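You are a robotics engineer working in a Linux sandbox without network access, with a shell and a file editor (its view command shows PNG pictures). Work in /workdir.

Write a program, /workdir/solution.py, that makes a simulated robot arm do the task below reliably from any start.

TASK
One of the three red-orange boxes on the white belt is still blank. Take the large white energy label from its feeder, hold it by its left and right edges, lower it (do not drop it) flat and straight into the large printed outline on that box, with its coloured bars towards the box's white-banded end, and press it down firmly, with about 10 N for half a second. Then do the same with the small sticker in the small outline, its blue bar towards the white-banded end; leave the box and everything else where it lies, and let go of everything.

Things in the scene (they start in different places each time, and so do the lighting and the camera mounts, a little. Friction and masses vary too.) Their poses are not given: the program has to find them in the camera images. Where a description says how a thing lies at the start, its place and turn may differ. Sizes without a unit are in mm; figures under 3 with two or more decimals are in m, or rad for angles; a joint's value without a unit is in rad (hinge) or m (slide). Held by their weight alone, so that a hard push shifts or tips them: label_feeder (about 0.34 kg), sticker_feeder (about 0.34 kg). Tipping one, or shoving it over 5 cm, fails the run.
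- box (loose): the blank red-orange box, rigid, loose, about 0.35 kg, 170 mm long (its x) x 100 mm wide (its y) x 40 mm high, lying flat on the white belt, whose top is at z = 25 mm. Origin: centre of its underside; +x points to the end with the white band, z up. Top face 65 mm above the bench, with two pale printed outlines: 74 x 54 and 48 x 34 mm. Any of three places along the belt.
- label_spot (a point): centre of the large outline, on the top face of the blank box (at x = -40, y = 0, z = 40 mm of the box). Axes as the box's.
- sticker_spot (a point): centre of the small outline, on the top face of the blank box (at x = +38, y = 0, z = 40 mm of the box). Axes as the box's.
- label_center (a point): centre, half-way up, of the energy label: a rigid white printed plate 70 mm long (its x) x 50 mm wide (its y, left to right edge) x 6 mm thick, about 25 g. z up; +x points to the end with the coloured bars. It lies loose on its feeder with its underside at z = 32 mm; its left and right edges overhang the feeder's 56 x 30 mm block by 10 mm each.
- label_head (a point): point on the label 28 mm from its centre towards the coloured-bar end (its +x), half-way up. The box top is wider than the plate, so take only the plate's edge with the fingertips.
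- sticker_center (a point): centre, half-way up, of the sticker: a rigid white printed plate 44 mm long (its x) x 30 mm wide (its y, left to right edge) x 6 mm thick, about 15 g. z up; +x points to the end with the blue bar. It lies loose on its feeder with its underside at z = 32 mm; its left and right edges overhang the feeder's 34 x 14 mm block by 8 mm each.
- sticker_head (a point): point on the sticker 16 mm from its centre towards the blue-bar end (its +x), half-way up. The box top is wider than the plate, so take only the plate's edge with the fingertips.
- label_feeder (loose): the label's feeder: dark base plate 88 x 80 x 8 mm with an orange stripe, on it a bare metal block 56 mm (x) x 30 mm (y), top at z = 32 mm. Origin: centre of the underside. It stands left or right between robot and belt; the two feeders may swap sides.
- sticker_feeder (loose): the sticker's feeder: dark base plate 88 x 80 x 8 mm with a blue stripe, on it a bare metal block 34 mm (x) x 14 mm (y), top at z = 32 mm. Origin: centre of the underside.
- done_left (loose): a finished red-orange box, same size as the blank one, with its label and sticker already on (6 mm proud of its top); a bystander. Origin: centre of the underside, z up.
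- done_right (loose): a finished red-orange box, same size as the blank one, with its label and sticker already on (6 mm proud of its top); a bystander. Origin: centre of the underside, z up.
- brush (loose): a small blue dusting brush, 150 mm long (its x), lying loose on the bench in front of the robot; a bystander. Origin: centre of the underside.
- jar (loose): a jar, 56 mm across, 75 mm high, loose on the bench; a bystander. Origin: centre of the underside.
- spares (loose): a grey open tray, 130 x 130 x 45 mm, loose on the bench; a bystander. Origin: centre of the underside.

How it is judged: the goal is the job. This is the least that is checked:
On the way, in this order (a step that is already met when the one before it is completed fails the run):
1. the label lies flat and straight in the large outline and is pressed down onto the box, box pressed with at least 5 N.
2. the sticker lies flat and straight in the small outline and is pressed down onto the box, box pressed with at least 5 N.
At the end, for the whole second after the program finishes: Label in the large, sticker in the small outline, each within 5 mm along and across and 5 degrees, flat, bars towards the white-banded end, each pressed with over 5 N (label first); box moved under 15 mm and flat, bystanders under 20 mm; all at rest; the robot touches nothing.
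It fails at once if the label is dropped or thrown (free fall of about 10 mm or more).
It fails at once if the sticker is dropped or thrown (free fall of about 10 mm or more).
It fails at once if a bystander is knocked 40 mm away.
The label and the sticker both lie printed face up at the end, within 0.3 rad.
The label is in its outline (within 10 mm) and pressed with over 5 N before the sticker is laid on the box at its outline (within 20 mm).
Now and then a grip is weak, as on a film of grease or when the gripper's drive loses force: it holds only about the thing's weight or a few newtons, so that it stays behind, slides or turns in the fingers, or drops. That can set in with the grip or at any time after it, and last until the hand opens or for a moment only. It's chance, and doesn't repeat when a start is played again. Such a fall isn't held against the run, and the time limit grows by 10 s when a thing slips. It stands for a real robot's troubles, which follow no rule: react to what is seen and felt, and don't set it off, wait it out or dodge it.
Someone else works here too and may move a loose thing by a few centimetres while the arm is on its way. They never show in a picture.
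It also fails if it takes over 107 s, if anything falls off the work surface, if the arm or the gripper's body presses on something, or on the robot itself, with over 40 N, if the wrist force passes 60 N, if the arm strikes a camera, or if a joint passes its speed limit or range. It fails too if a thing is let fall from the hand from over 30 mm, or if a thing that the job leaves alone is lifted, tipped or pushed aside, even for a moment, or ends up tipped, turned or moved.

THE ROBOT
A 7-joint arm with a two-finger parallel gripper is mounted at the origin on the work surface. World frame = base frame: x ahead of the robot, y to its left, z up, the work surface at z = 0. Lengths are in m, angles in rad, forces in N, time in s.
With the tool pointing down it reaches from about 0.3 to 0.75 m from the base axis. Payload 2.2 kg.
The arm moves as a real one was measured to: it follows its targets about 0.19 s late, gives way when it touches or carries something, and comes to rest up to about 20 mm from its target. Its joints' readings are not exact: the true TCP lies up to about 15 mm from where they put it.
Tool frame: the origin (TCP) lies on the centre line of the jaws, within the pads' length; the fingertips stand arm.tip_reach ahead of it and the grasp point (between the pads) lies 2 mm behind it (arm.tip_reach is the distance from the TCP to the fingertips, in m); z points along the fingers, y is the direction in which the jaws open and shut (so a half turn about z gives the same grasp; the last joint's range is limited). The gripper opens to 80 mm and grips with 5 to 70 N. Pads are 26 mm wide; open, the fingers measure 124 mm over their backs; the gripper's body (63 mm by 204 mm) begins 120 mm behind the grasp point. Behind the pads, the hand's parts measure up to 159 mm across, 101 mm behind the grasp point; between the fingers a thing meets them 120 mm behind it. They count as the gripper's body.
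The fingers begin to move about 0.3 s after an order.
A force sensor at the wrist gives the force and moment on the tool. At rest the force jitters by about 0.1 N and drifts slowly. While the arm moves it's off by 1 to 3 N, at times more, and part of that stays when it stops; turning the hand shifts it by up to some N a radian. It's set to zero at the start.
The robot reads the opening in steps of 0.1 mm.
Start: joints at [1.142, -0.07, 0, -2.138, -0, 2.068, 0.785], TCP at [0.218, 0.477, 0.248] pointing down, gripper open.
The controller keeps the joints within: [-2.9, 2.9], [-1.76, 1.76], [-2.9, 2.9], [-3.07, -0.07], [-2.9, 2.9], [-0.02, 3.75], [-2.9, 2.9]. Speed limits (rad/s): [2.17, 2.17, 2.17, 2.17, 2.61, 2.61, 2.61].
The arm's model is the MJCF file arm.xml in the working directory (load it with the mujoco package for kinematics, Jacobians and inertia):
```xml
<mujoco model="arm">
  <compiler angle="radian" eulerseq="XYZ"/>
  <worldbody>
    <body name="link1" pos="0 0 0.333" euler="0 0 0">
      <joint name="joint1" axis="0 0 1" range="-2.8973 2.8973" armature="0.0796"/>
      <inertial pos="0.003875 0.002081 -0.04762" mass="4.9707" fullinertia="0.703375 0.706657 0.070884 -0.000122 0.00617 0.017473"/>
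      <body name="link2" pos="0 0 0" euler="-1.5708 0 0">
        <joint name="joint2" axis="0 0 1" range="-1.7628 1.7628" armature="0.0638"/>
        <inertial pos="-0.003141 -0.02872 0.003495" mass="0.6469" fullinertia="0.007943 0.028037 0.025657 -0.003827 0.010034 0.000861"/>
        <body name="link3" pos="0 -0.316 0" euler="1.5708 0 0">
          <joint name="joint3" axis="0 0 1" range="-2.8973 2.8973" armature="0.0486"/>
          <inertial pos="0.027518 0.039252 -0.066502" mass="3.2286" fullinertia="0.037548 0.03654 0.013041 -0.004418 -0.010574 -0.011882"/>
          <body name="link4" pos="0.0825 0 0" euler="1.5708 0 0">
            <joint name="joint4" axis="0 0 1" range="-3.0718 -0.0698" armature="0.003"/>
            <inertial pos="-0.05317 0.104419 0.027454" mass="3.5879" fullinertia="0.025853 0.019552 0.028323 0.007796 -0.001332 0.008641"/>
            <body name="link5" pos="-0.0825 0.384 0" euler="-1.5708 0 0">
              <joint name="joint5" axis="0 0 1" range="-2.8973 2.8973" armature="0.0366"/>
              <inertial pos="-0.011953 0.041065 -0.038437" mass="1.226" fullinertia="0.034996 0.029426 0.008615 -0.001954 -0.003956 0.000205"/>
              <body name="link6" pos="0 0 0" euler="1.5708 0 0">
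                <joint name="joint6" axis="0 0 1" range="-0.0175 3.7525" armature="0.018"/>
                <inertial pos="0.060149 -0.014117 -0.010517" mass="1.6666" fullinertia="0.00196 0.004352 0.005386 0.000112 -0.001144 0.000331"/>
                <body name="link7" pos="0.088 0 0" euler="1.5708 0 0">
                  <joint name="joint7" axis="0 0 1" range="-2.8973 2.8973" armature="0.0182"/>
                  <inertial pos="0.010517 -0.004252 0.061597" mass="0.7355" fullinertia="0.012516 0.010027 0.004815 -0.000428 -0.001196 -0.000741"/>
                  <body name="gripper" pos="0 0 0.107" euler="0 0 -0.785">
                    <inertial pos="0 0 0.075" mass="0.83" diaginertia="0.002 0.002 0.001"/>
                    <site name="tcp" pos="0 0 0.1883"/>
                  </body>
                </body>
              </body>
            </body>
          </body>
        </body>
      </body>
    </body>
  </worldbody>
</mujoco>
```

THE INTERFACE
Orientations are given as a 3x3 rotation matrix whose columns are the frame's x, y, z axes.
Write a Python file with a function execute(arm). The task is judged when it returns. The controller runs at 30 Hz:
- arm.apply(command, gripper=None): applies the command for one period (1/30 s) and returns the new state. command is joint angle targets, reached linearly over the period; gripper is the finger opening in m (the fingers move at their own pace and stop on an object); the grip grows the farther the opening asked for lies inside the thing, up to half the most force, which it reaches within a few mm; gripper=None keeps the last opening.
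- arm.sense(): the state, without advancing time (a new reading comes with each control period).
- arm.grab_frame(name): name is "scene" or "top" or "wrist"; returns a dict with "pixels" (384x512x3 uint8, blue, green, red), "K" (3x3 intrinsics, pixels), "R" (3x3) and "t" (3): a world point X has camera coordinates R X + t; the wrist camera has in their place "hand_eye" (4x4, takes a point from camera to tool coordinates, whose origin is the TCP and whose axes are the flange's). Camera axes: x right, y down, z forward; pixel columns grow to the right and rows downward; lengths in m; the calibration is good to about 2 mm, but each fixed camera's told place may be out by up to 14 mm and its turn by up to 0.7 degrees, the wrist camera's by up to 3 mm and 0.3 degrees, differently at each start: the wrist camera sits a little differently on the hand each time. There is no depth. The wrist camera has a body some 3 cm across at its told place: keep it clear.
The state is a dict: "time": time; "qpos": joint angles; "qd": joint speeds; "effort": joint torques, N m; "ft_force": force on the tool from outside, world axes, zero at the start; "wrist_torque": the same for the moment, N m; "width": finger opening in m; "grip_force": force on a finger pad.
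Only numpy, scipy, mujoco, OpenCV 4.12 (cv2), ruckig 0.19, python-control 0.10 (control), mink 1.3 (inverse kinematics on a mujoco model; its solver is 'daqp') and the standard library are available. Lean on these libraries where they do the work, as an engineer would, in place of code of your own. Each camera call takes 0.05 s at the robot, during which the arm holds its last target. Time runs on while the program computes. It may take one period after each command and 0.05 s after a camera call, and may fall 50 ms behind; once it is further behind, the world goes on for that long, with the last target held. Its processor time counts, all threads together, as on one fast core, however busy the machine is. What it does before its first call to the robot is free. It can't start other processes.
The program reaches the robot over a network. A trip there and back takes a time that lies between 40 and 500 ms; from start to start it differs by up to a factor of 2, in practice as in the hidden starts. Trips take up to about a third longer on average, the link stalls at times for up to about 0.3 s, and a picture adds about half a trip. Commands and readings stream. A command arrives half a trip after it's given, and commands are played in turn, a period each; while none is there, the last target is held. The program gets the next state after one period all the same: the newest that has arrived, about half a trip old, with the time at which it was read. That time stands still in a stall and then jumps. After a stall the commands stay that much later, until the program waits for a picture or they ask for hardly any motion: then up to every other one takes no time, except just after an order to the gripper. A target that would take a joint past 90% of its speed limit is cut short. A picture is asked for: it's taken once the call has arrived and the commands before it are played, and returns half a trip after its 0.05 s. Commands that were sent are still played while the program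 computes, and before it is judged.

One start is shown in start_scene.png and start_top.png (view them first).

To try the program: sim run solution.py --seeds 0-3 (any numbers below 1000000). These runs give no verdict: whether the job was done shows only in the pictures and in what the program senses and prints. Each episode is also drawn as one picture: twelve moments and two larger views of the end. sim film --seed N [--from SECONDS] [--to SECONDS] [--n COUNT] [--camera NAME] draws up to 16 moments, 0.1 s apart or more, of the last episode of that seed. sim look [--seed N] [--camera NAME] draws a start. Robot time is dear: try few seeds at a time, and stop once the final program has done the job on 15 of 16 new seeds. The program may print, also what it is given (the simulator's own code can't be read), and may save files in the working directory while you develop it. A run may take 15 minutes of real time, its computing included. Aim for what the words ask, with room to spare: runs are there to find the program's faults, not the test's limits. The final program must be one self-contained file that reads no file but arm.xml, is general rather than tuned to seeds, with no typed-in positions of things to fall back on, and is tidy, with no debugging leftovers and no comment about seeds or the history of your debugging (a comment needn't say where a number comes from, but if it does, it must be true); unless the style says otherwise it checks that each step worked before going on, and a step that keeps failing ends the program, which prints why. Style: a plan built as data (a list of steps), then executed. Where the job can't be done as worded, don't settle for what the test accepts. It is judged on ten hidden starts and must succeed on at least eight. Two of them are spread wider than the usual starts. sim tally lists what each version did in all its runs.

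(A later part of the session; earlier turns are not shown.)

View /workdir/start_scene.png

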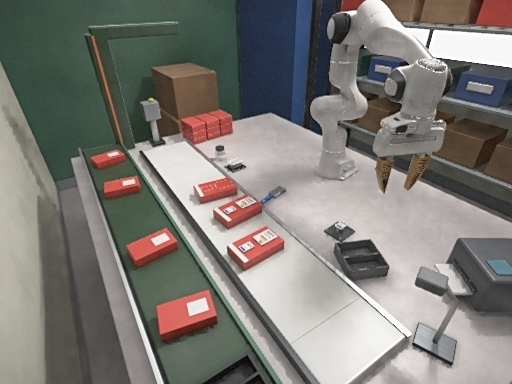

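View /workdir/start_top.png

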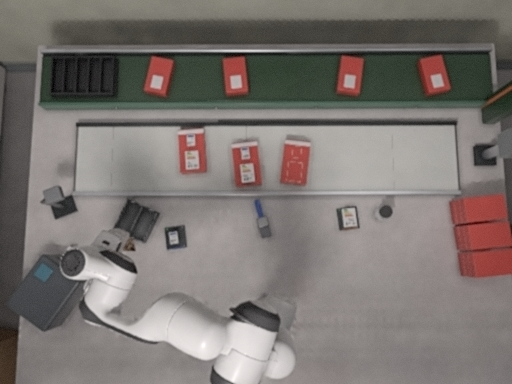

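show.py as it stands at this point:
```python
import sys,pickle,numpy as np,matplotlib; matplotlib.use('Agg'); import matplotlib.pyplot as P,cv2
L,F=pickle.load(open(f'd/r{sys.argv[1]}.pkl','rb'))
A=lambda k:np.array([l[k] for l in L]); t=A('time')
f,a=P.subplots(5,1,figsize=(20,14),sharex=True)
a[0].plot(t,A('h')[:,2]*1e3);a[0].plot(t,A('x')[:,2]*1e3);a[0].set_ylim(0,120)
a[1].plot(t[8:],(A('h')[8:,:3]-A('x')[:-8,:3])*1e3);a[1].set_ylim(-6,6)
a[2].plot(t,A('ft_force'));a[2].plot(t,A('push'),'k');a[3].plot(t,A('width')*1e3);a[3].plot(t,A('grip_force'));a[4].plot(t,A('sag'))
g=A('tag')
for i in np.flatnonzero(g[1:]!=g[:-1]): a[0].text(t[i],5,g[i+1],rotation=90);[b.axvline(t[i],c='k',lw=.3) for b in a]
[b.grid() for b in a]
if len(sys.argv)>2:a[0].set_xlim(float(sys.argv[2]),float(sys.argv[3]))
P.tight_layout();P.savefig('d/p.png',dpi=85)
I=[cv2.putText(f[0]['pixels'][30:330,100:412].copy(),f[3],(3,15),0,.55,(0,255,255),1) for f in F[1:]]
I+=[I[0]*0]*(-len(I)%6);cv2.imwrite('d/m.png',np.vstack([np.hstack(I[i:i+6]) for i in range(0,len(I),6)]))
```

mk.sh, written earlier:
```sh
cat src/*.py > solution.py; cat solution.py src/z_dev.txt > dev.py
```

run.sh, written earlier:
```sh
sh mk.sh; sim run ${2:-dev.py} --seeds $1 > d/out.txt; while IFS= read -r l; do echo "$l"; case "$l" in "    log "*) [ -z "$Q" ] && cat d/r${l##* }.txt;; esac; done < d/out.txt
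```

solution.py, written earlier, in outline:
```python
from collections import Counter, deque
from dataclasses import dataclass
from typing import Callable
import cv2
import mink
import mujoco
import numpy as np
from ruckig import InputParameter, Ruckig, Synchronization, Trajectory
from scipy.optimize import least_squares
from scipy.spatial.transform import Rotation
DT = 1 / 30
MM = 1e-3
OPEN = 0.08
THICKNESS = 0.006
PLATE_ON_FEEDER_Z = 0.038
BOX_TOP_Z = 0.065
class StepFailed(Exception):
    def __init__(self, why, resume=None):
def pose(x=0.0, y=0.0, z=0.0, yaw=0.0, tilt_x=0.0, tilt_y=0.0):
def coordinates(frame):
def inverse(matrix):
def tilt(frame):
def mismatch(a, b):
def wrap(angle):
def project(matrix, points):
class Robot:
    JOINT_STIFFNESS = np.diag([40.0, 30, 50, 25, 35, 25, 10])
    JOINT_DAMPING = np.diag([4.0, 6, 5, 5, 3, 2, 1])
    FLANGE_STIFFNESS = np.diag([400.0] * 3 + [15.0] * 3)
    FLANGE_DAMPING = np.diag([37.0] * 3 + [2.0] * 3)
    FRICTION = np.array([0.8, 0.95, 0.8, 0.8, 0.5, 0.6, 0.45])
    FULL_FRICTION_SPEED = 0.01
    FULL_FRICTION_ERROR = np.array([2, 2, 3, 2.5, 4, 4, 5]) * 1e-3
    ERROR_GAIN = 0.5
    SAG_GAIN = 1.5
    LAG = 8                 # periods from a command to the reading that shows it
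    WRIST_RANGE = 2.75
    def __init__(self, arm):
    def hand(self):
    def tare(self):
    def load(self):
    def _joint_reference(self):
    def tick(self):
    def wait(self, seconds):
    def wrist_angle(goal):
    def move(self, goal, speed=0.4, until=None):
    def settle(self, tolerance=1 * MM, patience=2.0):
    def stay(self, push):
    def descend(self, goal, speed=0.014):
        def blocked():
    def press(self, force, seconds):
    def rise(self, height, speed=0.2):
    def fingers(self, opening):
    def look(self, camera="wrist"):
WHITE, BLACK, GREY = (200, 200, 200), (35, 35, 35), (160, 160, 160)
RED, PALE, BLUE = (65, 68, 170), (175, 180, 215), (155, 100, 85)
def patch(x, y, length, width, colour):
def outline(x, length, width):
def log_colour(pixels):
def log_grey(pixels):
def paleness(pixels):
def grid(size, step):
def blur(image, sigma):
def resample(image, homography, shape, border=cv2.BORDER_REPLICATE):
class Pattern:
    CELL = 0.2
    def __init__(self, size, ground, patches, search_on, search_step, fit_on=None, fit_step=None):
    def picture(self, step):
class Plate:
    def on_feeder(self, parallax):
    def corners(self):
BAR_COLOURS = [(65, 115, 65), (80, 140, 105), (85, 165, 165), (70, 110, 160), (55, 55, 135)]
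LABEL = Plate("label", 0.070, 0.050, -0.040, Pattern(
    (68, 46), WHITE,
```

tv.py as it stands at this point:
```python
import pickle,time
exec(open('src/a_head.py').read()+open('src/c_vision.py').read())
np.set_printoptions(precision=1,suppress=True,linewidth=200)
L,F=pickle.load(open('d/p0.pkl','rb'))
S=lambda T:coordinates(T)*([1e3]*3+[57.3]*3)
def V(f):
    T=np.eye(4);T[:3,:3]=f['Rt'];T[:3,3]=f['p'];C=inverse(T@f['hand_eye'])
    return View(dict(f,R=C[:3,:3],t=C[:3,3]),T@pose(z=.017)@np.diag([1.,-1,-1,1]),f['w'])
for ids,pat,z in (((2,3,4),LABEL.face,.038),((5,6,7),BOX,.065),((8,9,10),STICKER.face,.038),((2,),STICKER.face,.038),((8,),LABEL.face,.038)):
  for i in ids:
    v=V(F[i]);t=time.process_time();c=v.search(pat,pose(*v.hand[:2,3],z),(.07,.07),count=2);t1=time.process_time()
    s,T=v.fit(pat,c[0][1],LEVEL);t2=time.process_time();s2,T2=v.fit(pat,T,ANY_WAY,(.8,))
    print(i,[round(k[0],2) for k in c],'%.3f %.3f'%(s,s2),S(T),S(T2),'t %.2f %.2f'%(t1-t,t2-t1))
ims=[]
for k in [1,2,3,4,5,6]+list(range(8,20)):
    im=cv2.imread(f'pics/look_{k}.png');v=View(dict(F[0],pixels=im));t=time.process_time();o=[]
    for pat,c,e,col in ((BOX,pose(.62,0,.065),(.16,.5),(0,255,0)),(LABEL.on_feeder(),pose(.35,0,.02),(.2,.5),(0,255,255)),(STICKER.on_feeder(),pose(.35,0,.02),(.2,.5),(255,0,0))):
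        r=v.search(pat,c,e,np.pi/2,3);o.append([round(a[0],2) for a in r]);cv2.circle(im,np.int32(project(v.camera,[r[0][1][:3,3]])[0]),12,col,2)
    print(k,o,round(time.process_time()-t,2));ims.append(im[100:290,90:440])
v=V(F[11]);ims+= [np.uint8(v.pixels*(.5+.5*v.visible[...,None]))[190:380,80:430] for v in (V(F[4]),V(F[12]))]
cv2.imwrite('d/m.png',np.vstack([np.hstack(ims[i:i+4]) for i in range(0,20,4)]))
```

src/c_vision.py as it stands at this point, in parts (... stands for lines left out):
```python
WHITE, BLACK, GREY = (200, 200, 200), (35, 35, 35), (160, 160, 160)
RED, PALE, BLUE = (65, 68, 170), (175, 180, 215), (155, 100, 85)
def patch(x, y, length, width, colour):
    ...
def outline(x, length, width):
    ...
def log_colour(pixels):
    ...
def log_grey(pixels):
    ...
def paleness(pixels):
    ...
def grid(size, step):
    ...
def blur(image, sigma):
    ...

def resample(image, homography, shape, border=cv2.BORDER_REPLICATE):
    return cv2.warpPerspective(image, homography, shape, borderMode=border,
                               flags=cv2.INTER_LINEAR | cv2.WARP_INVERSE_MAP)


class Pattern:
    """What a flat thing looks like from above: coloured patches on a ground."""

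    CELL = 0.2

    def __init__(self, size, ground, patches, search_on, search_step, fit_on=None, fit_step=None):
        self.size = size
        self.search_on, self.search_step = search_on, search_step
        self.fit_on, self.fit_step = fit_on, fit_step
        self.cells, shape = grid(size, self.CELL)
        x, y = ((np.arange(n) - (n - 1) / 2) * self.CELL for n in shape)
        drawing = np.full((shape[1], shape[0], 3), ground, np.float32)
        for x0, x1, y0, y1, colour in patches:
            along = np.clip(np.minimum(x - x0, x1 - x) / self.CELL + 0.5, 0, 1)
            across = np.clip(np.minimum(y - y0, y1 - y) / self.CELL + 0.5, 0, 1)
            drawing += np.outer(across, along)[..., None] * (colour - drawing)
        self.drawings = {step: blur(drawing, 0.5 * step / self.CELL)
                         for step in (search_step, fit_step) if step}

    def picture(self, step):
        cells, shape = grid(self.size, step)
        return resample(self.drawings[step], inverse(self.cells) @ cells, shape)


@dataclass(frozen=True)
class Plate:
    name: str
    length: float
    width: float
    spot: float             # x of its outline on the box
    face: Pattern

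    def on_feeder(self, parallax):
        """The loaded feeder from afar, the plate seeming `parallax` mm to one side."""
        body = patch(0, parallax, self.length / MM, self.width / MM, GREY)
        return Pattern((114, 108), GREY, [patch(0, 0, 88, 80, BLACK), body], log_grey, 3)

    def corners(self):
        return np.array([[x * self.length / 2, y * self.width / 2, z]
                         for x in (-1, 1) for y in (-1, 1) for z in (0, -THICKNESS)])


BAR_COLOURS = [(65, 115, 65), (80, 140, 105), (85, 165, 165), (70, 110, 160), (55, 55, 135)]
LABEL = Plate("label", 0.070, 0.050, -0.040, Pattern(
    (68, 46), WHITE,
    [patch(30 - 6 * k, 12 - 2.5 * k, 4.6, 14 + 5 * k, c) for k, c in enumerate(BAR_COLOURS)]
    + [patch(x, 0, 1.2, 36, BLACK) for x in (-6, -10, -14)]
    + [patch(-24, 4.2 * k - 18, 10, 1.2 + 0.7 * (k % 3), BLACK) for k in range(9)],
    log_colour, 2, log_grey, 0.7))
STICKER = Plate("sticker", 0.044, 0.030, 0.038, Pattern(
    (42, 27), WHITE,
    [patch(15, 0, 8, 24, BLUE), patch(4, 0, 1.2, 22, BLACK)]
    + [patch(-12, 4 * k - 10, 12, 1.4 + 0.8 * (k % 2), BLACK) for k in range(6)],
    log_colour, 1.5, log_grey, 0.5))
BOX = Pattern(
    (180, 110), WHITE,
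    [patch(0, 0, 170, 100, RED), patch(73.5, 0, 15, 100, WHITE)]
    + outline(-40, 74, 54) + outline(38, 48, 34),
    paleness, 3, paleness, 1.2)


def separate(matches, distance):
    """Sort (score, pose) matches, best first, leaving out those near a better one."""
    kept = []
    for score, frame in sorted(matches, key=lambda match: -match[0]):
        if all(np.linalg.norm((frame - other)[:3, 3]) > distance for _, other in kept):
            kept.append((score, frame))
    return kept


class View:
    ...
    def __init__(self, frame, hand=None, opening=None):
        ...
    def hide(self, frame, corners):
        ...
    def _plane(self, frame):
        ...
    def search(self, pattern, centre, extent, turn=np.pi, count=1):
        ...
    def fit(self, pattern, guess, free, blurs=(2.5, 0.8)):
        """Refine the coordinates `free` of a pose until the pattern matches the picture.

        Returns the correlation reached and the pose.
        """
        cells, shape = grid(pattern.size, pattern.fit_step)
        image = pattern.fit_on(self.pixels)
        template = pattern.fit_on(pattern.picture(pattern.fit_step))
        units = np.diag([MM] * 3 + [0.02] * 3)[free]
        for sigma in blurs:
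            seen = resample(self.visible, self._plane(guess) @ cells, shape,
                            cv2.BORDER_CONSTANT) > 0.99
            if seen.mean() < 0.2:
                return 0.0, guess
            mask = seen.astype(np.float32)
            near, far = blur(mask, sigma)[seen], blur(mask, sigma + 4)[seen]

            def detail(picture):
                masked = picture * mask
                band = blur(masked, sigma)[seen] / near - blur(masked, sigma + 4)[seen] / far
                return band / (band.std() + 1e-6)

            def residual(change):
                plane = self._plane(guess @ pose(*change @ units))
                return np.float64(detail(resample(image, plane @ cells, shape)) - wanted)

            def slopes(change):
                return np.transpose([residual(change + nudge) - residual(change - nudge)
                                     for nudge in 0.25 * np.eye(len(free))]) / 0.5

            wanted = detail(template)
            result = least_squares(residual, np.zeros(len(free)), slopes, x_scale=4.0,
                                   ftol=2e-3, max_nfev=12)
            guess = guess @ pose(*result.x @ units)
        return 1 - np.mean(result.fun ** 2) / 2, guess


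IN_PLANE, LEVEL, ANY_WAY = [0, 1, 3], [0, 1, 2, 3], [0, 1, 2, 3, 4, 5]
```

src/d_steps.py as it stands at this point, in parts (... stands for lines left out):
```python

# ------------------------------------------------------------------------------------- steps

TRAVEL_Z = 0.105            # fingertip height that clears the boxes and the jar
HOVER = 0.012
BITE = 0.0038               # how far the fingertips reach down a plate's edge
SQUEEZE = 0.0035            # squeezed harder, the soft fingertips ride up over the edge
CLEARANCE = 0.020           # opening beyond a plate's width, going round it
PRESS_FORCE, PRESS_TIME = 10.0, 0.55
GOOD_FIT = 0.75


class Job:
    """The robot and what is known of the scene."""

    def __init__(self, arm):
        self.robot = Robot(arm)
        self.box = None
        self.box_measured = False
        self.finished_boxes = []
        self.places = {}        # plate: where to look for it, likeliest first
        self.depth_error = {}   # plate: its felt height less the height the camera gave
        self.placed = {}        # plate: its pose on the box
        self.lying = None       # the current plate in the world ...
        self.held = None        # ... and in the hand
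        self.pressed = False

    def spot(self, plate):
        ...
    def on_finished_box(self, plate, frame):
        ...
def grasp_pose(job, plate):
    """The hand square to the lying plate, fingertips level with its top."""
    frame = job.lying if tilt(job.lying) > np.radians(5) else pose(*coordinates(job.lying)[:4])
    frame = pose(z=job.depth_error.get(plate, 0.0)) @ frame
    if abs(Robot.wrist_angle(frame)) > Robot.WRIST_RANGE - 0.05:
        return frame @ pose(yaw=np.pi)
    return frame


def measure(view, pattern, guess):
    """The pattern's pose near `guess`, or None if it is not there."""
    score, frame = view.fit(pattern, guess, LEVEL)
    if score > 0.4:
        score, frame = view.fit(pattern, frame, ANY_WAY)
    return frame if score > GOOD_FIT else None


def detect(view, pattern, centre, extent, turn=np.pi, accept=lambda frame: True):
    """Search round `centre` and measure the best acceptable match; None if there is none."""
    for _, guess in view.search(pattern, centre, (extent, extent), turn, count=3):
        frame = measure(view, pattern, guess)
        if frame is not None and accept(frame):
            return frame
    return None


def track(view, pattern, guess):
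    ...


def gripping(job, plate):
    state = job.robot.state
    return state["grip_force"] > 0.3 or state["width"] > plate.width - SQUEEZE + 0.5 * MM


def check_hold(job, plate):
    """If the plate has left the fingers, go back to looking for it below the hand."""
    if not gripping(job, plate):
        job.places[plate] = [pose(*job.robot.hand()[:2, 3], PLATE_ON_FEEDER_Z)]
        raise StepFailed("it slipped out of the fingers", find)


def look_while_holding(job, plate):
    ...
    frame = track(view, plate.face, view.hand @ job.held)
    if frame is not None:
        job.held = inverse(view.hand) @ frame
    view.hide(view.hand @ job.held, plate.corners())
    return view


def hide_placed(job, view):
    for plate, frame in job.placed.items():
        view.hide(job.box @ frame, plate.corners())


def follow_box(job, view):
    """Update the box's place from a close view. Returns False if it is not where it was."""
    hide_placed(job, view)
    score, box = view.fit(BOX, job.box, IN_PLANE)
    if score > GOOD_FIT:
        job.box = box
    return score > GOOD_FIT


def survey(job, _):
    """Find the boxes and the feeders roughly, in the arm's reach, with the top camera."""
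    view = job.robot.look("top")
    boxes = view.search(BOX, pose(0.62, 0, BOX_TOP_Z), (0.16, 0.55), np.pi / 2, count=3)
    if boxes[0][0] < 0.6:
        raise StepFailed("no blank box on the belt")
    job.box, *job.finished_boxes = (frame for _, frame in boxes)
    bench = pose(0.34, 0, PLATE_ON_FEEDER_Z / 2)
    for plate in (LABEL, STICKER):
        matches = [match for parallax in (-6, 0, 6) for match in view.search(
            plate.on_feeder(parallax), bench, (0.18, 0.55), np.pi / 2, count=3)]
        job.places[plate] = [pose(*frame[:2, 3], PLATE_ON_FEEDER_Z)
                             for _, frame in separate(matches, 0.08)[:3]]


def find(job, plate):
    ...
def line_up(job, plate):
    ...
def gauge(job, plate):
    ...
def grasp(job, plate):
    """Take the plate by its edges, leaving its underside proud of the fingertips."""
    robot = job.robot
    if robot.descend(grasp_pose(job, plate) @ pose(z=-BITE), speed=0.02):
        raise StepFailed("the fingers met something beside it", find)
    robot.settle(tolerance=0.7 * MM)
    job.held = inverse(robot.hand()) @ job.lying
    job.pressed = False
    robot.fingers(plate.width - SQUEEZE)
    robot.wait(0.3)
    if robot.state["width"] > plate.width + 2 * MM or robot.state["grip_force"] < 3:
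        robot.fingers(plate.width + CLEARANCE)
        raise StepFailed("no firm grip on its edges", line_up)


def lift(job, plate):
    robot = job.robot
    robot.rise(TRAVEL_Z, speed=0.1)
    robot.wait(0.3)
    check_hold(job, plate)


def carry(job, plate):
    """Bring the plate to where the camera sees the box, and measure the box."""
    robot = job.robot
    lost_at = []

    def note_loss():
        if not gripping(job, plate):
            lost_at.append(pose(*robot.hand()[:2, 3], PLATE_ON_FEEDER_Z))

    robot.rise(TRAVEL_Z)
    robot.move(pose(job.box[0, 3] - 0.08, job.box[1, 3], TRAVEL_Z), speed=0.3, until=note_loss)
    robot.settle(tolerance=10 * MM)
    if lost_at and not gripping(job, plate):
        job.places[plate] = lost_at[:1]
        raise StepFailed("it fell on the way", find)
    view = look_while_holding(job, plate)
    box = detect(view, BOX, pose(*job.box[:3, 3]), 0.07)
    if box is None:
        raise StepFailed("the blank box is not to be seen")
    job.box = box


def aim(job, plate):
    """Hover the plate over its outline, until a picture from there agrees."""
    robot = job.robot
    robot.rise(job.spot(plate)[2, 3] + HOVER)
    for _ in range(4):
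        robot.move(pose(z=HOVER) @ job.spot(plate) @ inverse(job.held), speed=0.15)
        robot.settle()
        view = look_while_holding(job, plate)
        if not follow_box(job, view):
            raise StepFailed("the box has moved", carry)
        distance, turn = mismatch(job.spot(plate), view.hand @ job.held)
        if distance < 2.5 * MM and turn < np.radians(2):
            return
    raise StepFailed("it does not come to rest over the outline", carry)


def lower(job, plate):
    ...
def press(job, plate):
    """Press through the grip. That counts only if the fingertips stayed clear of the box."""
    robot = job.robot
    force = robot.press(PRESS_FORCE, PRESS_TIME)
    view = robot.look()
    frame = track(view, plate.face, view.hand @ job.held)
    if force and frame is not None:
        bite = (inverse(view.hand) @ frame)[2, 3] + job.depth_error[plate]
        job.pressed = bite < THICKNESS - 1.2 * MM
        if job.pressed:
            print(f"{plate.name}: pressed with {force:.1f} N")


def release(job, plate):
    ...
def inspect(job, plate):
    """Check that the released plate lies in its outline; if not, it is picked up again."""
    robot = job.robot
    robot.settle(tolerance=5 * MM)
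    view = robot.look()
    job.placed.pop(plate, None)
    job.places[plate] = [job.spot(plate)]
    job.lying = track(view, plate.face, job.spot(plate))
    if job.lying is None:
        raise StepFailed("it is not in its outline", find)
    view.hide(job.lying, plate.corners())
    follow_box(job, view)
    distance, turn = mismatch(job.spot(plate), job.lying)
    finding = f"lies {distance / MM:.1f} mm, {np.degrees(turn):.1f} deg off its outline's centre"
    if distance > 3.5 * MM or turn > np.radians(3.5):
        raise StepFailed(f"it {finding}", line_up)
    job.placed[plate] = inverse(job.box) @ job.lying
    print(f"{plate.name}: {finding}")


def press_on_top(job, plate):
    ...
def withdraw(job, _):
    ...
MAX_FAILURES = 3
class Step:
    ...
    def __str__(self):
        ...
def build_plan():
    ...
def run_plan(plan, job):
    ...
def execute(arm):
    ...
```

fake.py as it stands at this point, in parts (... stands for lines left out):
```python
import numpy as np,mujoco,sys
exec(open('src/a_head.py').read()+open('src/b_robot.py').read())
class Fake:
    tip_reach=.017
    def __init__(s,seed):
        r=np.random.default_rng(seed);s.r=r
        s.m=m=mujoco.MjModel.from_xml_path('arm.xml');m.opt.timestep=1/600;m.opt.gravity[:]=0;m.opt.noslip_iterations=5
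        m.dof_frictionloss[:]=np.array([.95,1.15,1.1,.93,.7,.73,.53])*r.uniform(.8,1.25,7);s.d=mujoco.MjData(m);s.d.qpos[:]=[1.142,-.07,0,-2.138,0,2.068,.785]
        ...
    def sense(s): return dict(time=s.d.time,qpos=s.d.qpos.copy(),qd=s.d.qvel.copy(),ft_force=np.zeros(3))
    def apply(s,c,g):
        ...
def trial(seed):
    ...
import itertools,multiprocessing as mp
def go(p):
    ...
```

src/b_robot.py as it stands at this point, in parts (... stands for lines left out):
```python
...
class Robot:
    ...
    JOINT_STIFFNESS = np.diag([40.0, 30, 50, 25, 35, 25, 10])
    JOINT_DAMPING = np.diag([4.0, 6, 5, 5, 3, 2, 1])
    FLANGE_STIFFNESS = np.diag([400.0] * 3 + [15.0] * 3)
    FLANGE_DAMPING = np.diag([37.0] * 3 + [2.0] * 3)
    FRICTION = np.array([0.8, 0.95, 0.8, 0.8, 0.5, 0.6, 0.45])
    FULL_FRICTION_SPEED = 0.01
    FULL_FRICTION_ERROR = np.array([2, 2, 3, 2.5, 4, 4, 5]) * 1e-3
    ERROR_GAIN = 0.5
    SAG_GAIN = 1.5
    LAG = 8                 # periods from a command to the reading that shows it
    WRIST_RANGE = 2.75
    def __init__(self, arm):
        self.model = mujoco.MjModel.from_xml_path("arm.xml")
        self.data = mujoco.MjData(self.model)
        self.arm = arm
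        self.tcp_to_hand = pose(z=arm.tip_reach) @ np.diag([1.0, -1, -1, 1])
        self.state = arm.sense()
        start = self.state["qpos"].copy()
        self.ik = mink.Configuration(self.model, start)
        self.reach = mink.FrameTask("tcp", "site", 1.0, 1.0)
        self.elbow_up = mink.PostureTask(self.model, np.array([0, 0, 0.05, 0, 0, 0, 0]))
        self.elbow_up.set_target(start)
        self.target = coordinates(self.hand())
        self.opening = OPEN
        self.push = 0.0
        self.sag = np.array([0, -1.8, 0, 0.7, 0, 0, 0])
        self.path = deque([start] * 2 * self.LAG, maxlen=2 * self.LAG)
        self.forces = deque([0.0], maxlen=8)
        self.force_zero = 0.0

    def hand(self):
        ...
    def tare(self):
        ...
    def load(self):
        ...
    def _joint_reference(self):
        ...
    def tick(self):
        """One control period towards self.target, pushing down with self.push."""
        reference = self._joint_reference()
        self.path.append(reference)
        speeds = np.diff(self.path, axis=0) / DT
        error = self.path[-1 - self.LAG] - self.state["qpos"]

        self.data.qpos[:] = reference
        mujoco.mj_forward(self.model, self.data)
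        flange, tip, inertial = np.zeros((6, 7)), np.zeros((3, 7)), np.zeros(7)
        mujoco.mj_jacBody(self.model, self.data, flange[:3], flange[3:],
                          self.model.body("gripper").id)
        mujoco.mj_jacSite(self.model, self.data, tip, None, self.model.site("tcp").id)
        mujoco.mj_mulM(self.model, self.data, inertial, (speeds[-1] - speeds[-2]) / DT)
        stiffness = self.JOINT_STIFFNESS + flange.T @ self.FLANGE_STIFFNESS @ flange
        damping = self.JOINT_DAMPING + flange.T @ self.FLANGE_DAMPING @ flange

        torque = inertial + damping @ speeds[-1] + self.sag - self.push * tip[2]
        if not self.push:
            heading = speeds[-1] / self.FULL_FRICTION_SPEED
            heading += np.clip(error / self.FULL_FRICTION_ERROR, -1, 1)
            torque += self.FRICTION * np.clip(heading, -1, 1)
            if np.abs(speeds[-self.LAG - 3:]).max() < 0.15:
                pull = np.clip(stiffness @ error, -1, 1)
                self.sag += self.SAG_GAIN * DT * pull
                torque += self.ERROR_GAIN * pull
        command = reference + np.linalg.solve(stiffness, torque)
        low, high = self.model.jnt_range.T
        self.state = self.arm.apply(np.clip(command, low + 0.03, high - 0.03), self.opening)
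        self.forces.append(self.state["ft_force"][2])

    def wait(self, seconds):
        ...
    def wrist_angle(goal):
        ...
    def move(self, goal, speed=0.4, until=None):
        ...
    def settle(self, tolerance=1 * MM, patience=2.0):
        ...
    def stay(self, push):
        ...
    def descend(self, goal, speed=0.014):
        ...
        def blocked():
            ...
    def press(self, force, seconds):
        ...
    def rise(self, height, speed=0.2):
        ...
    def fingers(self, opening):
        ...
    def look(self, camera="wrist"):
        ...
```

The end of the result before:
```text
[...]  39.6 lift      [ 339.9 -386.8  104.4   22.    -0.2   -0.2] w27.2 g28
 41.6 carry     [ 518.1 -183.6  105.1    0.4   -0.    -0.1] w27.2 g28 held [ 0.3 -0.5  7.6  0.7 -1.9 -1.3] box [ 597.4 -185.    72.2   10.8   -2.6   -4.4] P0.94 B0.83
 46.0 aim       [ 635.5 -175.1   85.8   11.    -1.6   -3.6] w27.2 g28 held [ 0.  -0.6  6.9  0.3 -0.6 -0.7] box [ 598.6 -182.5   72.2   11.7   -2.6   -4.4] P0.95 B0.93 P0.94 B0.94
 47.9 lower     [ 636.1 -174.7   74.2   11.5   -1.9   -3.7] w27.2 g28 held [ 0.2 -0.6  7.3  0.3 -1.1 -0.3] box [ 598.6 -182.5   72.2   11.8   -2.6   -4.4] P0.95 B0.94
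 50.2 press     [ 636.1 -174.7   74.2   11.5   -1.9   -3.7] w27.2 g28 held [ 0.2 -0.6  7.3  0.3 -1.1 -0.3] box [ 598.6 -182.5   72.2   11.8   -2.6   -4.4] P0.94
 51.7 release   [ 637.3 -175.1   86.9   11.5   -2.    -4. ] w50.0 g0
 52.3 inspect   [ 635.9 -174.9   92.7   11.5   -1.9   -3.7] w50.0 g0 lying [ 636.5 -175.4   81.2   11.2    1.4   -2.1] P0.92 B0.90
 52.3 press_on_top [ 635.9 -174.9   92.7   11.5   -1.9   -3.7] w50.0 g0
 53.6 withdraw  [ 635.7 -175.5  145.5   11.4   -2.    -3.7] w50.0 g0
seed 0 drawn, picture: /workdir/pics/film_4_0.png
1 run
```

```bash
cd /workdir; python show.py 50742
```

View /workdir/d/p.png

View /workdir/d/m.png

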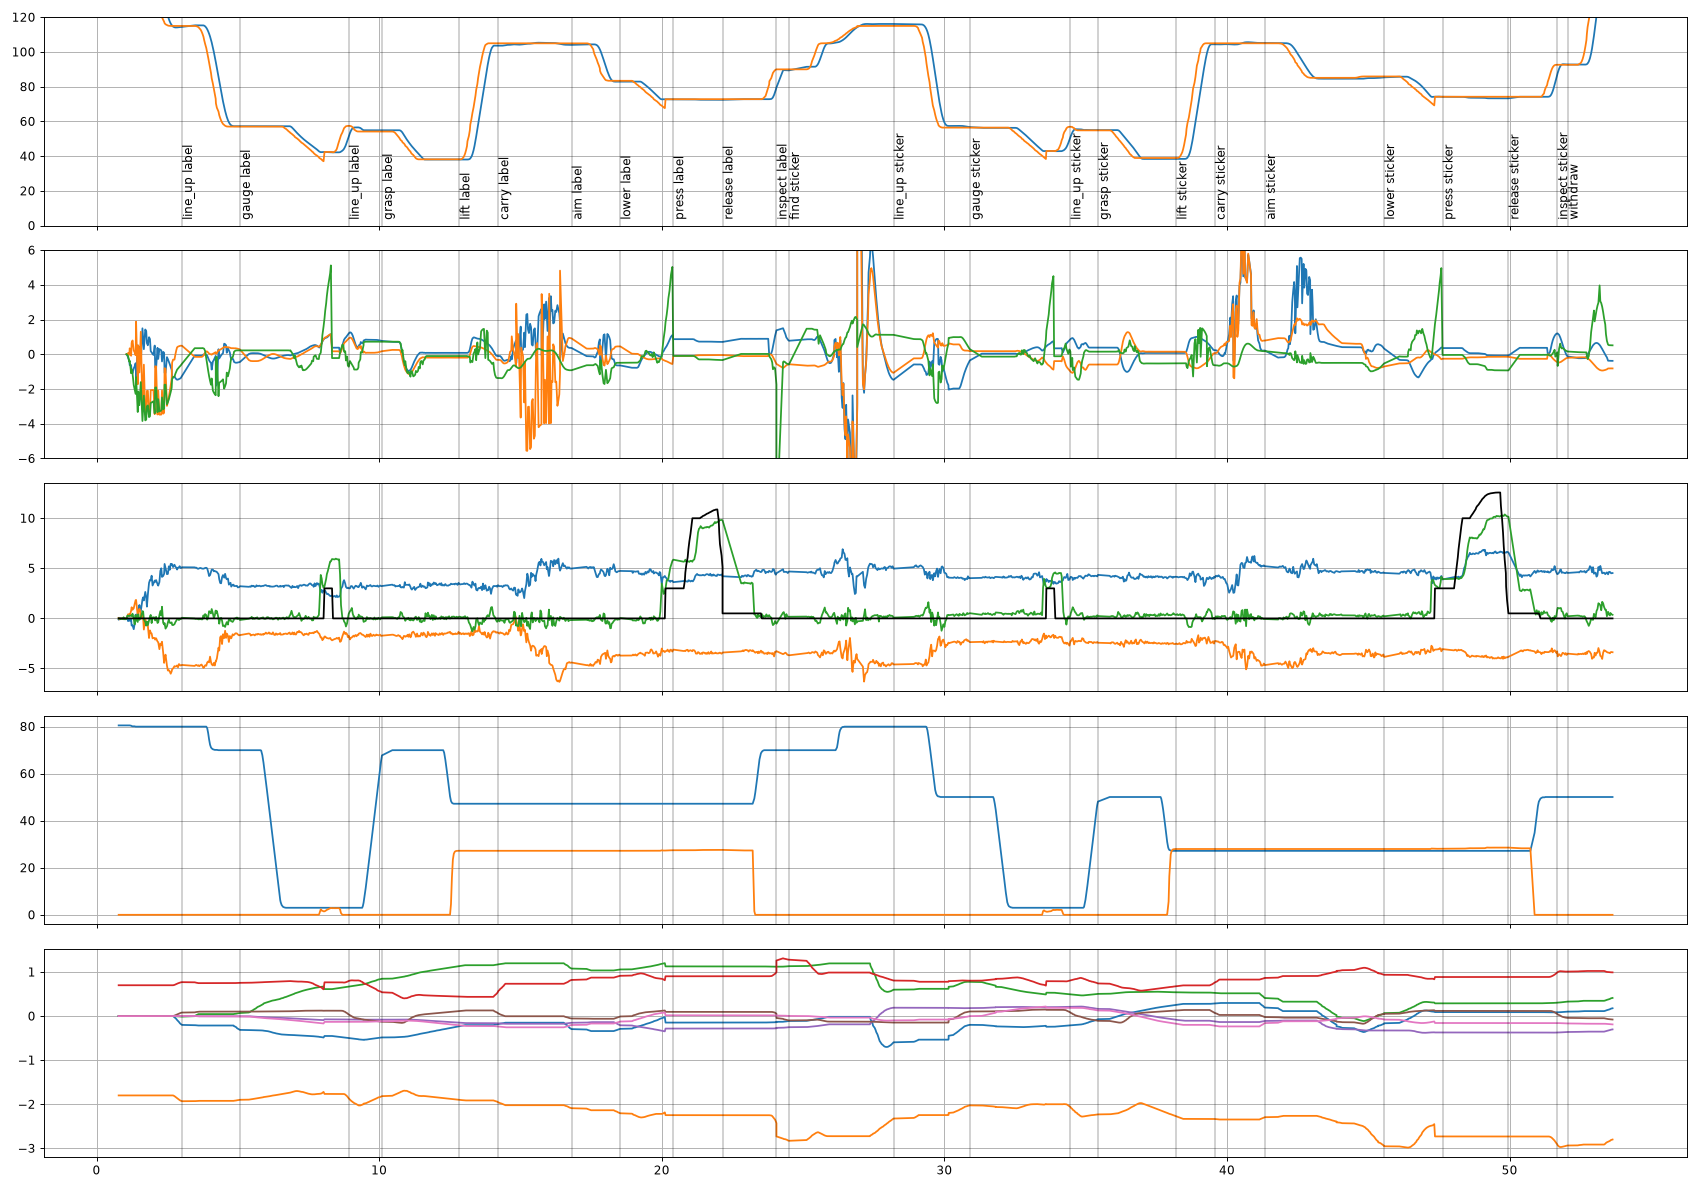

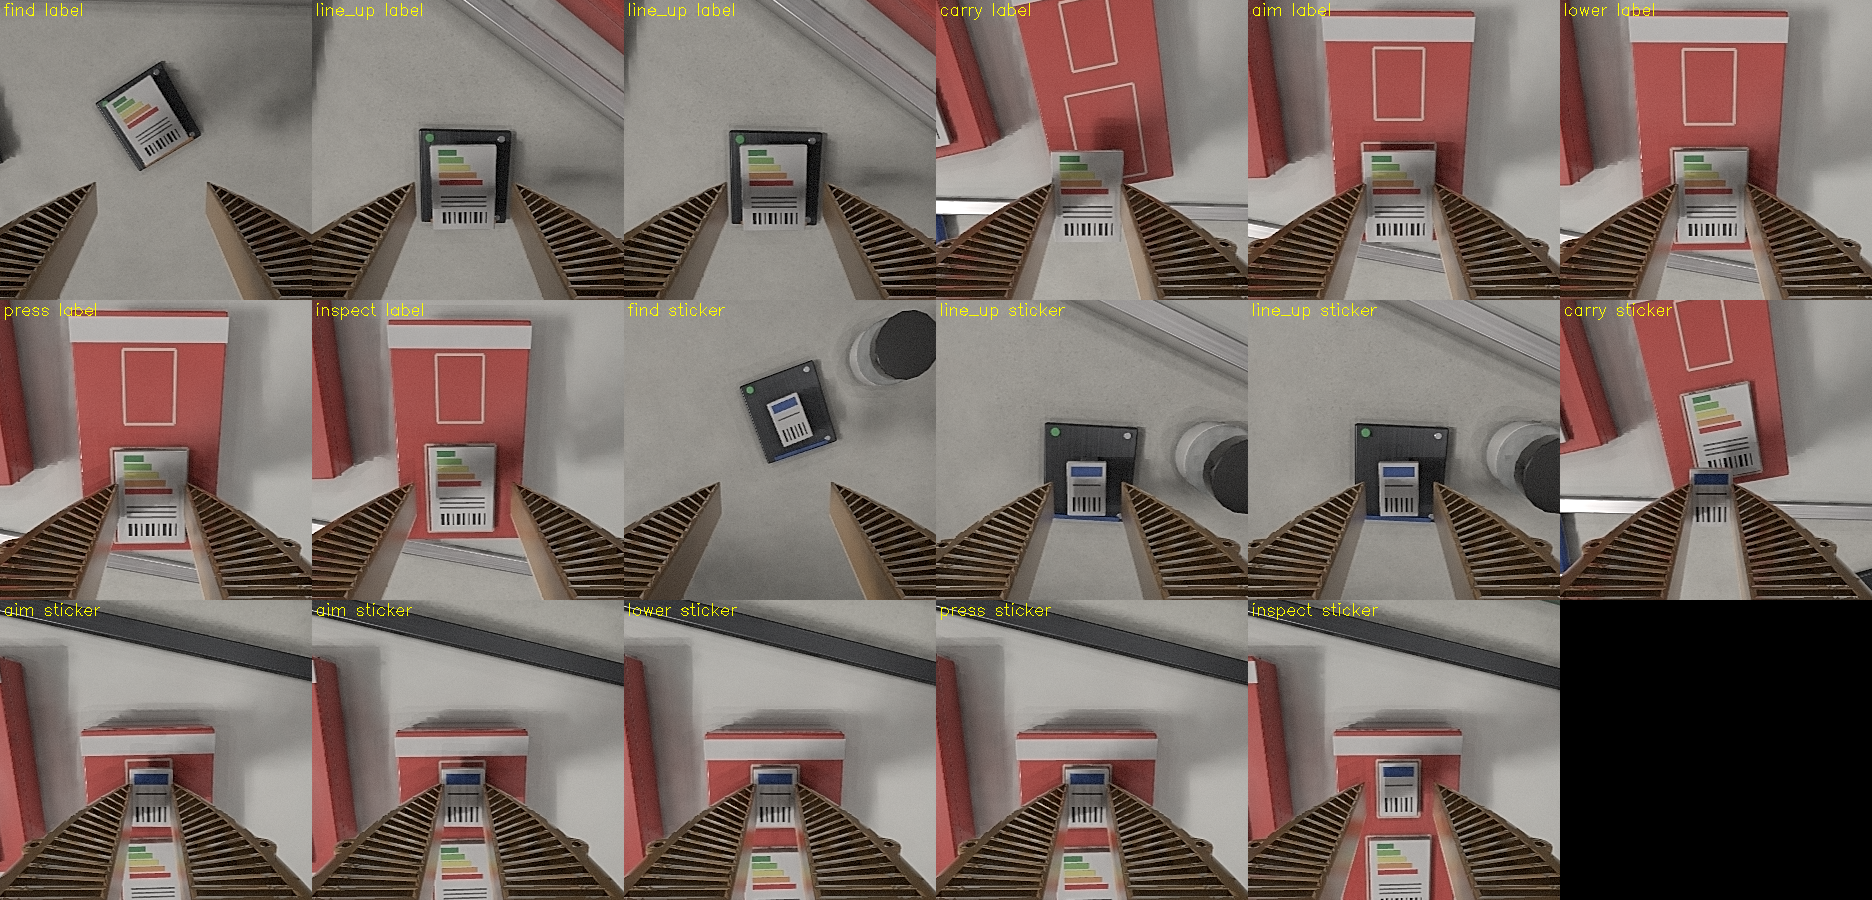

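```bash
cd /workdir; cat > ed.py <<'E'
class Ed:
    def __init__(s,p): s.p=p;s.s=open(p).read()
    def R(s,a,b):
        assert s.s.count(a)==1,(a,s.s.count(a)); s.s=s.s.replace(a,b); open(s.p,'w').write(s.s)
    def B(s,a,b,n):
        i=s.s.index(a);j=s.s.index(b,i); s.s=s.s[:i]+n+s.s[j:]; open(s.p,'w').write(s.s)
E
python - <<'E'
from ed import Ed
e=Ed('src/c_vision.py')
e.R('''    """What a flat thing looks like from above: coloured patches on a ground."""
''','''    """What a flat thing looks like from above: coloured patches on a ground.

    `search_on` and `fit_on` turn colours into the values compared, on rasters of `search_step`
    and `fit_step` mm. A fit leaves out the patch `ignored`.
    """
''')
e.R('''search_step, fit_on=None, fit_step=None):
        self.size = size
''','''search_step,
                 fit_on=None, fit_step=None, ignored=None):
        self.size, self.ignored = size, ignored
''')
e.R('''

@dataclass(frozen=True)
class Plate''','''
    def reliable(self):
        """Which cells of the fit's raster to compare."""
        _, shape = grid(self.size, self.fit_step)
        x, y = np.meshgrid(*((np.arange(n) - (n - 1) / 2) * self.fit_step for n in shape))
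        x0, x1, y0, y1, _ = self.ignored or patch(0, 0, 0, 0, None)
        return ~((x0 < x) & (x < x1) & (y0 < y) & (y < y1))


@dataclass(frozen=True)
class Plate''')
e.R("    face: Pattern\n","    face: Pattern\n    box_top: Pattern        # the box as it looks when this plate's turn comes\n")
e.B("BOX = Pattern(","\n\ndef separate","")
e.R("BAR_COLOURS = ",'''BOX_PRINT = ([patch(0, 0, 170, 100, RED), patch(73.5, 0, 15, 100, WHITE)]
             + outline(-40, 74, 54) + outline(38, 48, 34))
BLANK_BOX = Pattern((180, 110), WHITE, BOX_PRINT, paleness, 3, paleness, 1.2)
LABELLED_BOX = Pattern((180, 110), WHITE, BOX_PRINT + [patch(-40, 0, 72, 52, WHITE)],
                       paleness, 3, paleness, 1.2, ignored=patch(-42, 0, 92, 68, None))
BAR_COLOURS = ''')
e.R("log_grey, 0.7))","log_grey, 0.7), BLANK_BOX)");e.R("log_grey, 0.5))","log_grey, 0.5), LABELLED_BOX)")
e.R('''            seen = resample(self.visible, self._plane(guess) @ cells, shape,
                            cv2.BORDER_CONSTANT) > 0.99
            if seen.mean() < 0.2:''','''            seen = resample(self.visible, self._plane(guess) @ cells, shape, cv2.BORDER_CONSTANT)
            seen = (seen > 0.99) & pattern.reliable()
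            if seen.mean() < 0.15:''')
e=Ed('src/d_steps.py')
e.R("BITE = 0.0038","BITE = 0.0031");e.R("SQUEEZE = 0.0035","SQUEEZE = 0.0030")
e.R("GOOD_FIT = 0.75","FIRM_GRIP = 5.0\nGOOD_FIT = 0.75")
e.R("        self.box_measured = False\n","");e.R("        self.placed = {}        # plate: its pose on the box\n","")
e.R("    job.placed.pop(plate, None)\n","");e.R("    job.placed[plate] = inverse(job.box) @ job.lying\n","")
e.R('''    frame = job.lying if tilt(job.lying) > np.radians(5) else pose(*coordinates(job.lying)[:4])
    frame = pose(z=job.depth_error.get(plate, 0.0)) @ frame
''','''    frame = pose(z=job.depth_error.get(plate, 0.0)) @ job.lying
''')
e.B("def measure","def detect",'''def measure(view, pattern, guess):
    """The pattern's pose near `guess`, or None. It keeps the guess's slope unless clearly wrong."""
    score, frame = view.fit(pattern, guess, LEVEL)
    if score > 0.3:
        sloped_score, sloped = view.fit(pattern, frame, ANY_WAY)
        if sloped_score > score + 0.01 and tilt(inverse(frame) @ sloped) > np.radians(5):
            score, frame = sloped_score, sloped
    return frame if score > GOOD_FIT else None


''')
e.B("def hide_placed","def survey",'''def follow_box(job, plate, view):
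    """Update the box's place from a close view. Returns False if it is not where it was."""
    score, box = view.fit(plate.box_top, job.box, IN_PLANE, blurs=(5, 2.5, 0.8))
    if score > GOOD_FIT:
        job.box = box
    return score > GOOD_FIT


''')
e.s=e.s.replace("follow_box(job, view)","follow_box(job, plate, view)")
e.R("view.search(BOX,","view.search(BLANK_BOX,")
e.R("detect(view, BOX,","detect(view, plate.box_top,")
e.R('''not to be seen")
    job.box = box
''','''not to be seen")
    _, job.box = view.fit(plate.box_top, box, ANY_WAY)
''')
e.R('robot.state["grip_force"] < 3:','robot.state["grip_force"] < FIRM_GRIP:')
e.B("def lift","def carry",'''def lift(job, plate):
    """Lift the plate just clear; if the grip has gone weak, put it back and grasp anew."""
    robot = job.robot
    start = pose(*robot.target)
    robot.rise(start[2, 3] + 0.006, speed=0.03)
    robot.settle(tolerance=3 * MM)
    look_while_holding(job, plate)
    if robot.state["grip_force"] < FIRM_GRIP or bite(job, plate, job.held) < 1.6 * MM:
        robot.descend(start)
        robot.fingers(plate.width + CLEARANCE)
        robot.rise(start[2, 3] + HOVER)
        raise StepFailed("the grip is weak or too shallow", line_up)


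''')
e.R("def check_hold",'''def bite(job, plate, held):
    """How far the fingertips reach down the edge of a plate at `held` in the hand."""
    return -inverse(held)[2, 3] + job.depth_error[plate]


def check_hold''')
e.R('''        bite = (inverse(view.hand) @ frame)[2, 3] + job.depth_error[plate]
        job.pressed = bite < THICKNESS - 1.2 * MM
''','''        job.pressed = bite(job, plate, inverse(view.hand) @ frame) < THICKNESS - 1.6 * MM
''')
e.R("    if force and frame is not None:\n",'    if force and frame is not None and robot.state["grip_force"] > FIRM_GRIP:\n')
e=Ed('src/b_robot.py')
e.R('''        error = self.path[-1 - self.LAG] - self.state["qpos"]
''','''        fresh = self.state["time"] > self.error_time
        if fresh:
            self.error = self.path[-1 - self.LAG] - self.state["qpos"]
            self.error_time = self.state["time"]
''')
e.R("np.clip(error /","np.clip(self.error /");e.R("stiffness @ error","stiffness @ self.error");e.R("self.SAG_GAIN * DT * pull","self.SAG_GAIN * DT * pull * fresh")
e.R("        self.forces = deque","        self.error, self.error_time = np.zeros(7), self.state[\"time\"]\n        self.forces = deque")
e=Ed('src/z_dev.txt');e.R("if free!=LEVEL:_SC.append(('B' if p is BOX else 'P')","if free!=ANY_WAY:_SC.append(('B' if p.size[0]>100 else 'P')");e.R("'press','grasp')","'press','lift')")
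E
sh mk.sh; cat > tv2.py <<'E'
import pickle,types
from solution import *
np.set_printoptions(precision=1,suppress=True,linewidth=200)
S=lambda T:coordinates(T)*([1e3]*3+[57.3]*3)
L,F=pickle.load(open('d/r50742.pkl','rb'))
for f in F:
    n=f[3].split()
    if n[0] not in('carry','aim','lower'):continue
    p=LABEL if n[1]=='label' else STICKER;v=View(*f[:3]);h=track(v,p.face,v.hand@pose(z=.006));v.hide(h,p.corners())
    if n[0]=='carry':
        b=detect(v,p.box_top,pose(.6,-.17,.065),.07);s,b=v.fit(p.box_top,b,ANY_WAY);print(n,round(s,2),S(b),S(inverse(v.hand)@h))
    else:
        s,b=v.fit(p.box_top,b,IN_PLANE,(5,2.5,.8));print(n,round(s,2),S(b),S(inverse(v.hand)@h));o=[]
        for d in (.01,.02,.04):
            for a in np.arange(8)*np.pi/4:
                s,c=v.fit(p.box_top,b@pose(d*np.cos(a),d*np.sin(a)),IN_PLANE,(5,2.5,.8));o.append((s,mismatch(b,c)[0]))
        o=np.array(o);print('   converged',(o[:,1]<.002).sum(),'worst false %.2f'%o[o[:,1]>.002,0].max())
E
python tv2.py; sh run.sh 1-3
```

```text
['carry', 'label'] 0.99 [ 598.2 -185.4   72.9   11.2   -1.    -1.5] [-0.7 -0.8  5.2  0.1  0.   0. ]
['aim', 'label'] 0.98 [ 598.3 -184.8   72.9   11.2   -1.    -1.5] [-0.7 -0.8  5.2 -0.   0.  -0. ]
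   converged 12 worst false 0.54
['lower', 'label'] 0.98 [ 598.1 -184.5   72.9   11.2   -1.    -1.5] [-0.2 -0.7  6.6  0.1  0.   0. ]
   converged 12 worst false 0.54
['carry', 'sticker'] 0.99 [ 598.3 -185.2   72.3   11.1   -1.5   -1.8] [-0.2 -0.6  6.4  0.3  0.   0. ]
['aim', 'sticker'] 0.96 [ 598.3 -183.3   72.3   11.5   -1.5   -1.8] [-0.2 -0.6  6.3  0.3  0.  -0. ]
   converged 14 worst false 0.62
['aim', 'sticker'] 0.97 [ 598.3 -183.2   72.2   11.5   -1.5   -1.8] [-0.3 -0.6  6.1  0.2  0.  -0. ]
   converged 14 worst false 0.62
['lower', 'sticker'] 0.97 [ 598.2 -183.1   72.2   11.5   -1.5   -1.8] [ 0.1 -0.6  7.   0.2  0.  -0. ]
   converged 14 worst false 0.59
seed 1: ran (20.62 s, 1.67 s of it while the program computed)
  peaks (forces smoothed over 0.04 s; joint_speed as a share of its limit): {'wrist_N': 4.88, 'joint_speed': 0.3}
  printed:
    carry label failed: the blank box is not to be seen
    carry label failed: the blank box is not to be seen
    carry label failed: the blank box is not to be seen
    Giving up: carry label failed 3 times.
    log 54628
  0.1 survey    [218.  476.9 226.8  65.4  -0.4   0.2] w80.5 g0
  3.2 find      [323.  223.9 115.   -0.   -0.    0.1] w79.9 g0 lying [396.9 211.3  45.2 -48.5   0.    0. ] P0.97
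  5.6 line_up   [395.9 210.8  56.8 -48.5  -0.1   0.2] w69.9 g0 lying [398.6 211.8  43.7 -48.3   0.    0. ] P0.97
 10.5 line_up   [398.6 211.8  53.9 -48.3   0.   -0. ] w69.9 g0 lying [400.1 212.5  44.6 -48.3   0.    0. ] P0.97
 10.5 gauge     [398.6 211.8  53.9 -48.3   0.   -0. ] w69.9 g0 de -1.4800371130378327
 12.8 grasp     [399.8 212.3  40.1 -48.4  -0.    0. ] w47.3 g13
 14.1 lift      [400.4 212.7  45.8 -48.4   0.   -0.1] w47.3 g13 held [-0.1  2.   4.4  0.2  0.1 -0. ] box [570.9 347.8  65.   10.    0.    0. ] P0.96
 17.3 carry     [492.1 348.4 104.6   0.3   0.1  -0.1] w47.3 g13 held [-0.3  2.   3.7  0.1  0.1 -0. ] box [570.9 347.8  65.   10.    0.    0. ] P0.96 B0.69 B0.04 B0.01
 18.2 carry     [491.9 348.6 104.6   0.2   0.1  -0.1] w47.3 g13 held [-0.2  1.9  3.9  0.1  0.1 -0. ] box [570.9 347.8  65.   10.    0.    0. ] P0.96 B0.70 B0.01 B0.02
 19.0 carry     [492.  348.5 104.5   0.2   0.1  -0.1] w47.3 g13 held [-0.3  1.9  3.8  0.1  0.1 -0. ] box [570.9 347.8  65.   10.    0.    0. ] P0.96 B0.70 B0.10 B0.01
seed 2: stopped at 22.93 s: the program stopped with an error, or used up its computing time (22.93 s, 1.02 s of it while the program computed)
  peaks (forces smoothed over 0.04 s; joint_speed as a share of its limit): {'wrist_N': 4.42, 'joint_speed': 0.66}
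  printed:
    Traceback (most recent call last):
      File "/workdir/dev.py", line 909, in execute
        try:_ex(arm)
            ~~~^^^^^
      File "/workdir/dev.py", line 874, in execute
        if run_plan(build_plan(), job):
           ~~~~~~~~^^^^^^^^^^^^^^^^^^^
      File "/workdir/dev.py", line 860, in run_plan
        step.action(job, step.plate)
        ~~~~~~~~~~~^^^^^^^^^^^^^^^^^
      File "/workdir/dev.py", line 900, in g
        try: return f(job,p)
                    ~^^^^^^^
      File "/workdir/dev.py", line 748, in aim
        if not follow_box(job, plate, view):
               ~~~~~~~~~~^^^^^^^^^^^^^^^^^^
      File "/workdir/dev.py", line 614, in follow_box
        score, box = view.fit(plate.box_top, job.box, IN_PLANE, blurs=(5, 2.5, 0.8))
                     ~~~~~~~~^^^^^^^^^^^^^^^^^^^^^^^^^^^^^^^^^^^^^^^^^^^^^^^^^^^^^^^
    TypeError: fit() got an unexpected keyword argument 'blurs'
    log 98124
  0.3 survey    [218.  476.9 226.8  65.4  -0.4   0.2] w80.5 g0
  4.4 find      [ 330.8 -344.8  114.4   -0.     0.1    0.1] w79.9 g0 lying [ 374.5 -354.1   43.9   32.7    0.     0. ] P0.97
  6.5 line_up   [ 373.7 -354.2   55.5   32.7    0.1    0.1] w69.9 g0 lying [ 375.6 -353.1   43.6   32.5    0.     0. ] P0.96
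 11.5 line_up   [ 375.6 -353.1   55.3   32.5    0.     0.1] w69.9 g0 lying [ 376.8 -354.    44.    32.5    0.     0. ] P0.96
 11.5 gauge     [ 375.6 -353.1   55.3   32.5    0.     0.1] w69.9 g0 de -0.781827004178573
 13.9 grasp     [ 376.5 -354.    39.8   32.5    0.     0. ] w47.3 g16
 15.2 lift      [ 376.6 -354.1   45.8   32.5   -0.    -0. ] w47.3 g16 held [ 0.1 -0.5  3.7 -0.1 -0.  -0. ] box [626.8  90.2  65.  -10.    0.    0. ] P0.97
 19.2 carry     [546.3  91.  105.    0.    0.   -0. ] w47.3 g16 held [ 0.2 -0.6  3.9 -0.1 -0.  -0. ] box [620.2  85.8  71.1 -13.1  -0.5  -1.2] P0.96 B0.98
 22.9 aim       [581.   96.3  84.8 -12.9  -0.4  -1.1] w47.3 g16 held [ 0.2 -0.6  4.  -0.2 -0.  -0. ] box [620.2  85.8  71.1 -13.1  -0.5  -1.2] P0.96
seed 3: stopped at 20.79 s: the program stopped with an error, or used up its computing time (20.79 s, 0.97 s of it while the program computed)
  peaks (forces smoothed over 0.04 s; joint_speed as a share of its limit): {'wrist_N': 6.2, 'joint_speed': 0.51}
  printed:
    Traceback (most recent call last):
      File "/workdir/dev.py", line 909, in execute
        try:_ex(arm)
            ~~~^^^^^
      File "/workdir/dev.py", line 874, in execute
        if run_plan(build_plan(), job):
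           ~~~~~~~~^^^^^^^^^^^^^^^^^^^
      File "/workdir/dev.py", line 860, in run_plan
        step.action(job, step.plate)
        ~~~~~~~~~~~^^^^^^^^^^^^^^^^^
      File "/workdir/dev.py", line 900, in g
        try: return f(job,p)
                    ~^^^^^^^
      File "/workdir/dev.py", line 748, in aim
        if not follow_box(job, plate, view):
               ~~~~~~~~~~^^^^^^^^^^^^^^^^^^
      File "/workdir/dev.py", line 614, in follow_box
        score, box = view.fit(plate.box_top, job.box, IN_PLANE, blurs=(5, 2.5, 0.8))
                     ~~~~~~~~^^^^^^^^^^^^^^^^^^^^^^^^^^^^^^^^^^^^^^^^^^^^^^^^^^^^^^^
    TypeError: fit() got an unexpected keyword argument 'blurs'
    log 50553
  0.2 survey    [218.  476.9 226.8  65.4  -0.4   0.2] w80.5 g0
  3.3 find      [308.5 281.7 115.1  -0.1  -0.1   0.1] w79.9 g0 lying [367.7 301.9  46.3 -27.7   0.    0. ] P0.97
  5.2 line_up   [367.1 301.4  58.  -27.7  -0.1   0.1] w69.9 g0 lying [366.9 302.3  44.9 -27.4   0.    0. ] P0.97
 10.3 line_up   [367.4 302.4  54.6 -27.4   0.   -0. ] w69.9 g0 lying [368.  303.4  44.8 -27.4   0.    0. ] P0.97
 10.3 gauge     [367.4 302.4  54.6 -27.4   0.   -0. ] w69.9 g0 de -2.54542331724026
 14.5 grasp     [367.9 303.2  38.8 -27.4  -0.    0. ] w47.4 g18
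 15.7 lift      [368.7 303.9  46.3 -27.4   0.1  -0.2] w47.4 g18 held [-0.2 -0.1  6.   0.   0.  -0. ] box [629.  172.5  65.    0.    0.    0. ] P0.95
 18.7 carry     [549.5 173.  105.3   0.2   0.   -0.1] w47.4 g18 held [-0.4 -0.   5.6 -0.   0.  -0. ] box [639.5 184.2  74.4   1.1  -0.8  -1.3] P0.95 B0.85
 20.7 aim       [600.6 184.1  85.7   1.2  -0.7  -1.4] w47.4 g18 held [-0.5 -0.   5.4 -0.   0.  -0. ] box [639.5 184.2  74.4   1.1  -0.8  -1.3] P0.95
seed 1 drawn, picture: /workdir/pics/film_7_1.png
seed 2 drawn, picture: /workdir/pics/film_7_2.png
seed 3 drawn, picture: /workdir/pics/film_7_3.png
3 run
```

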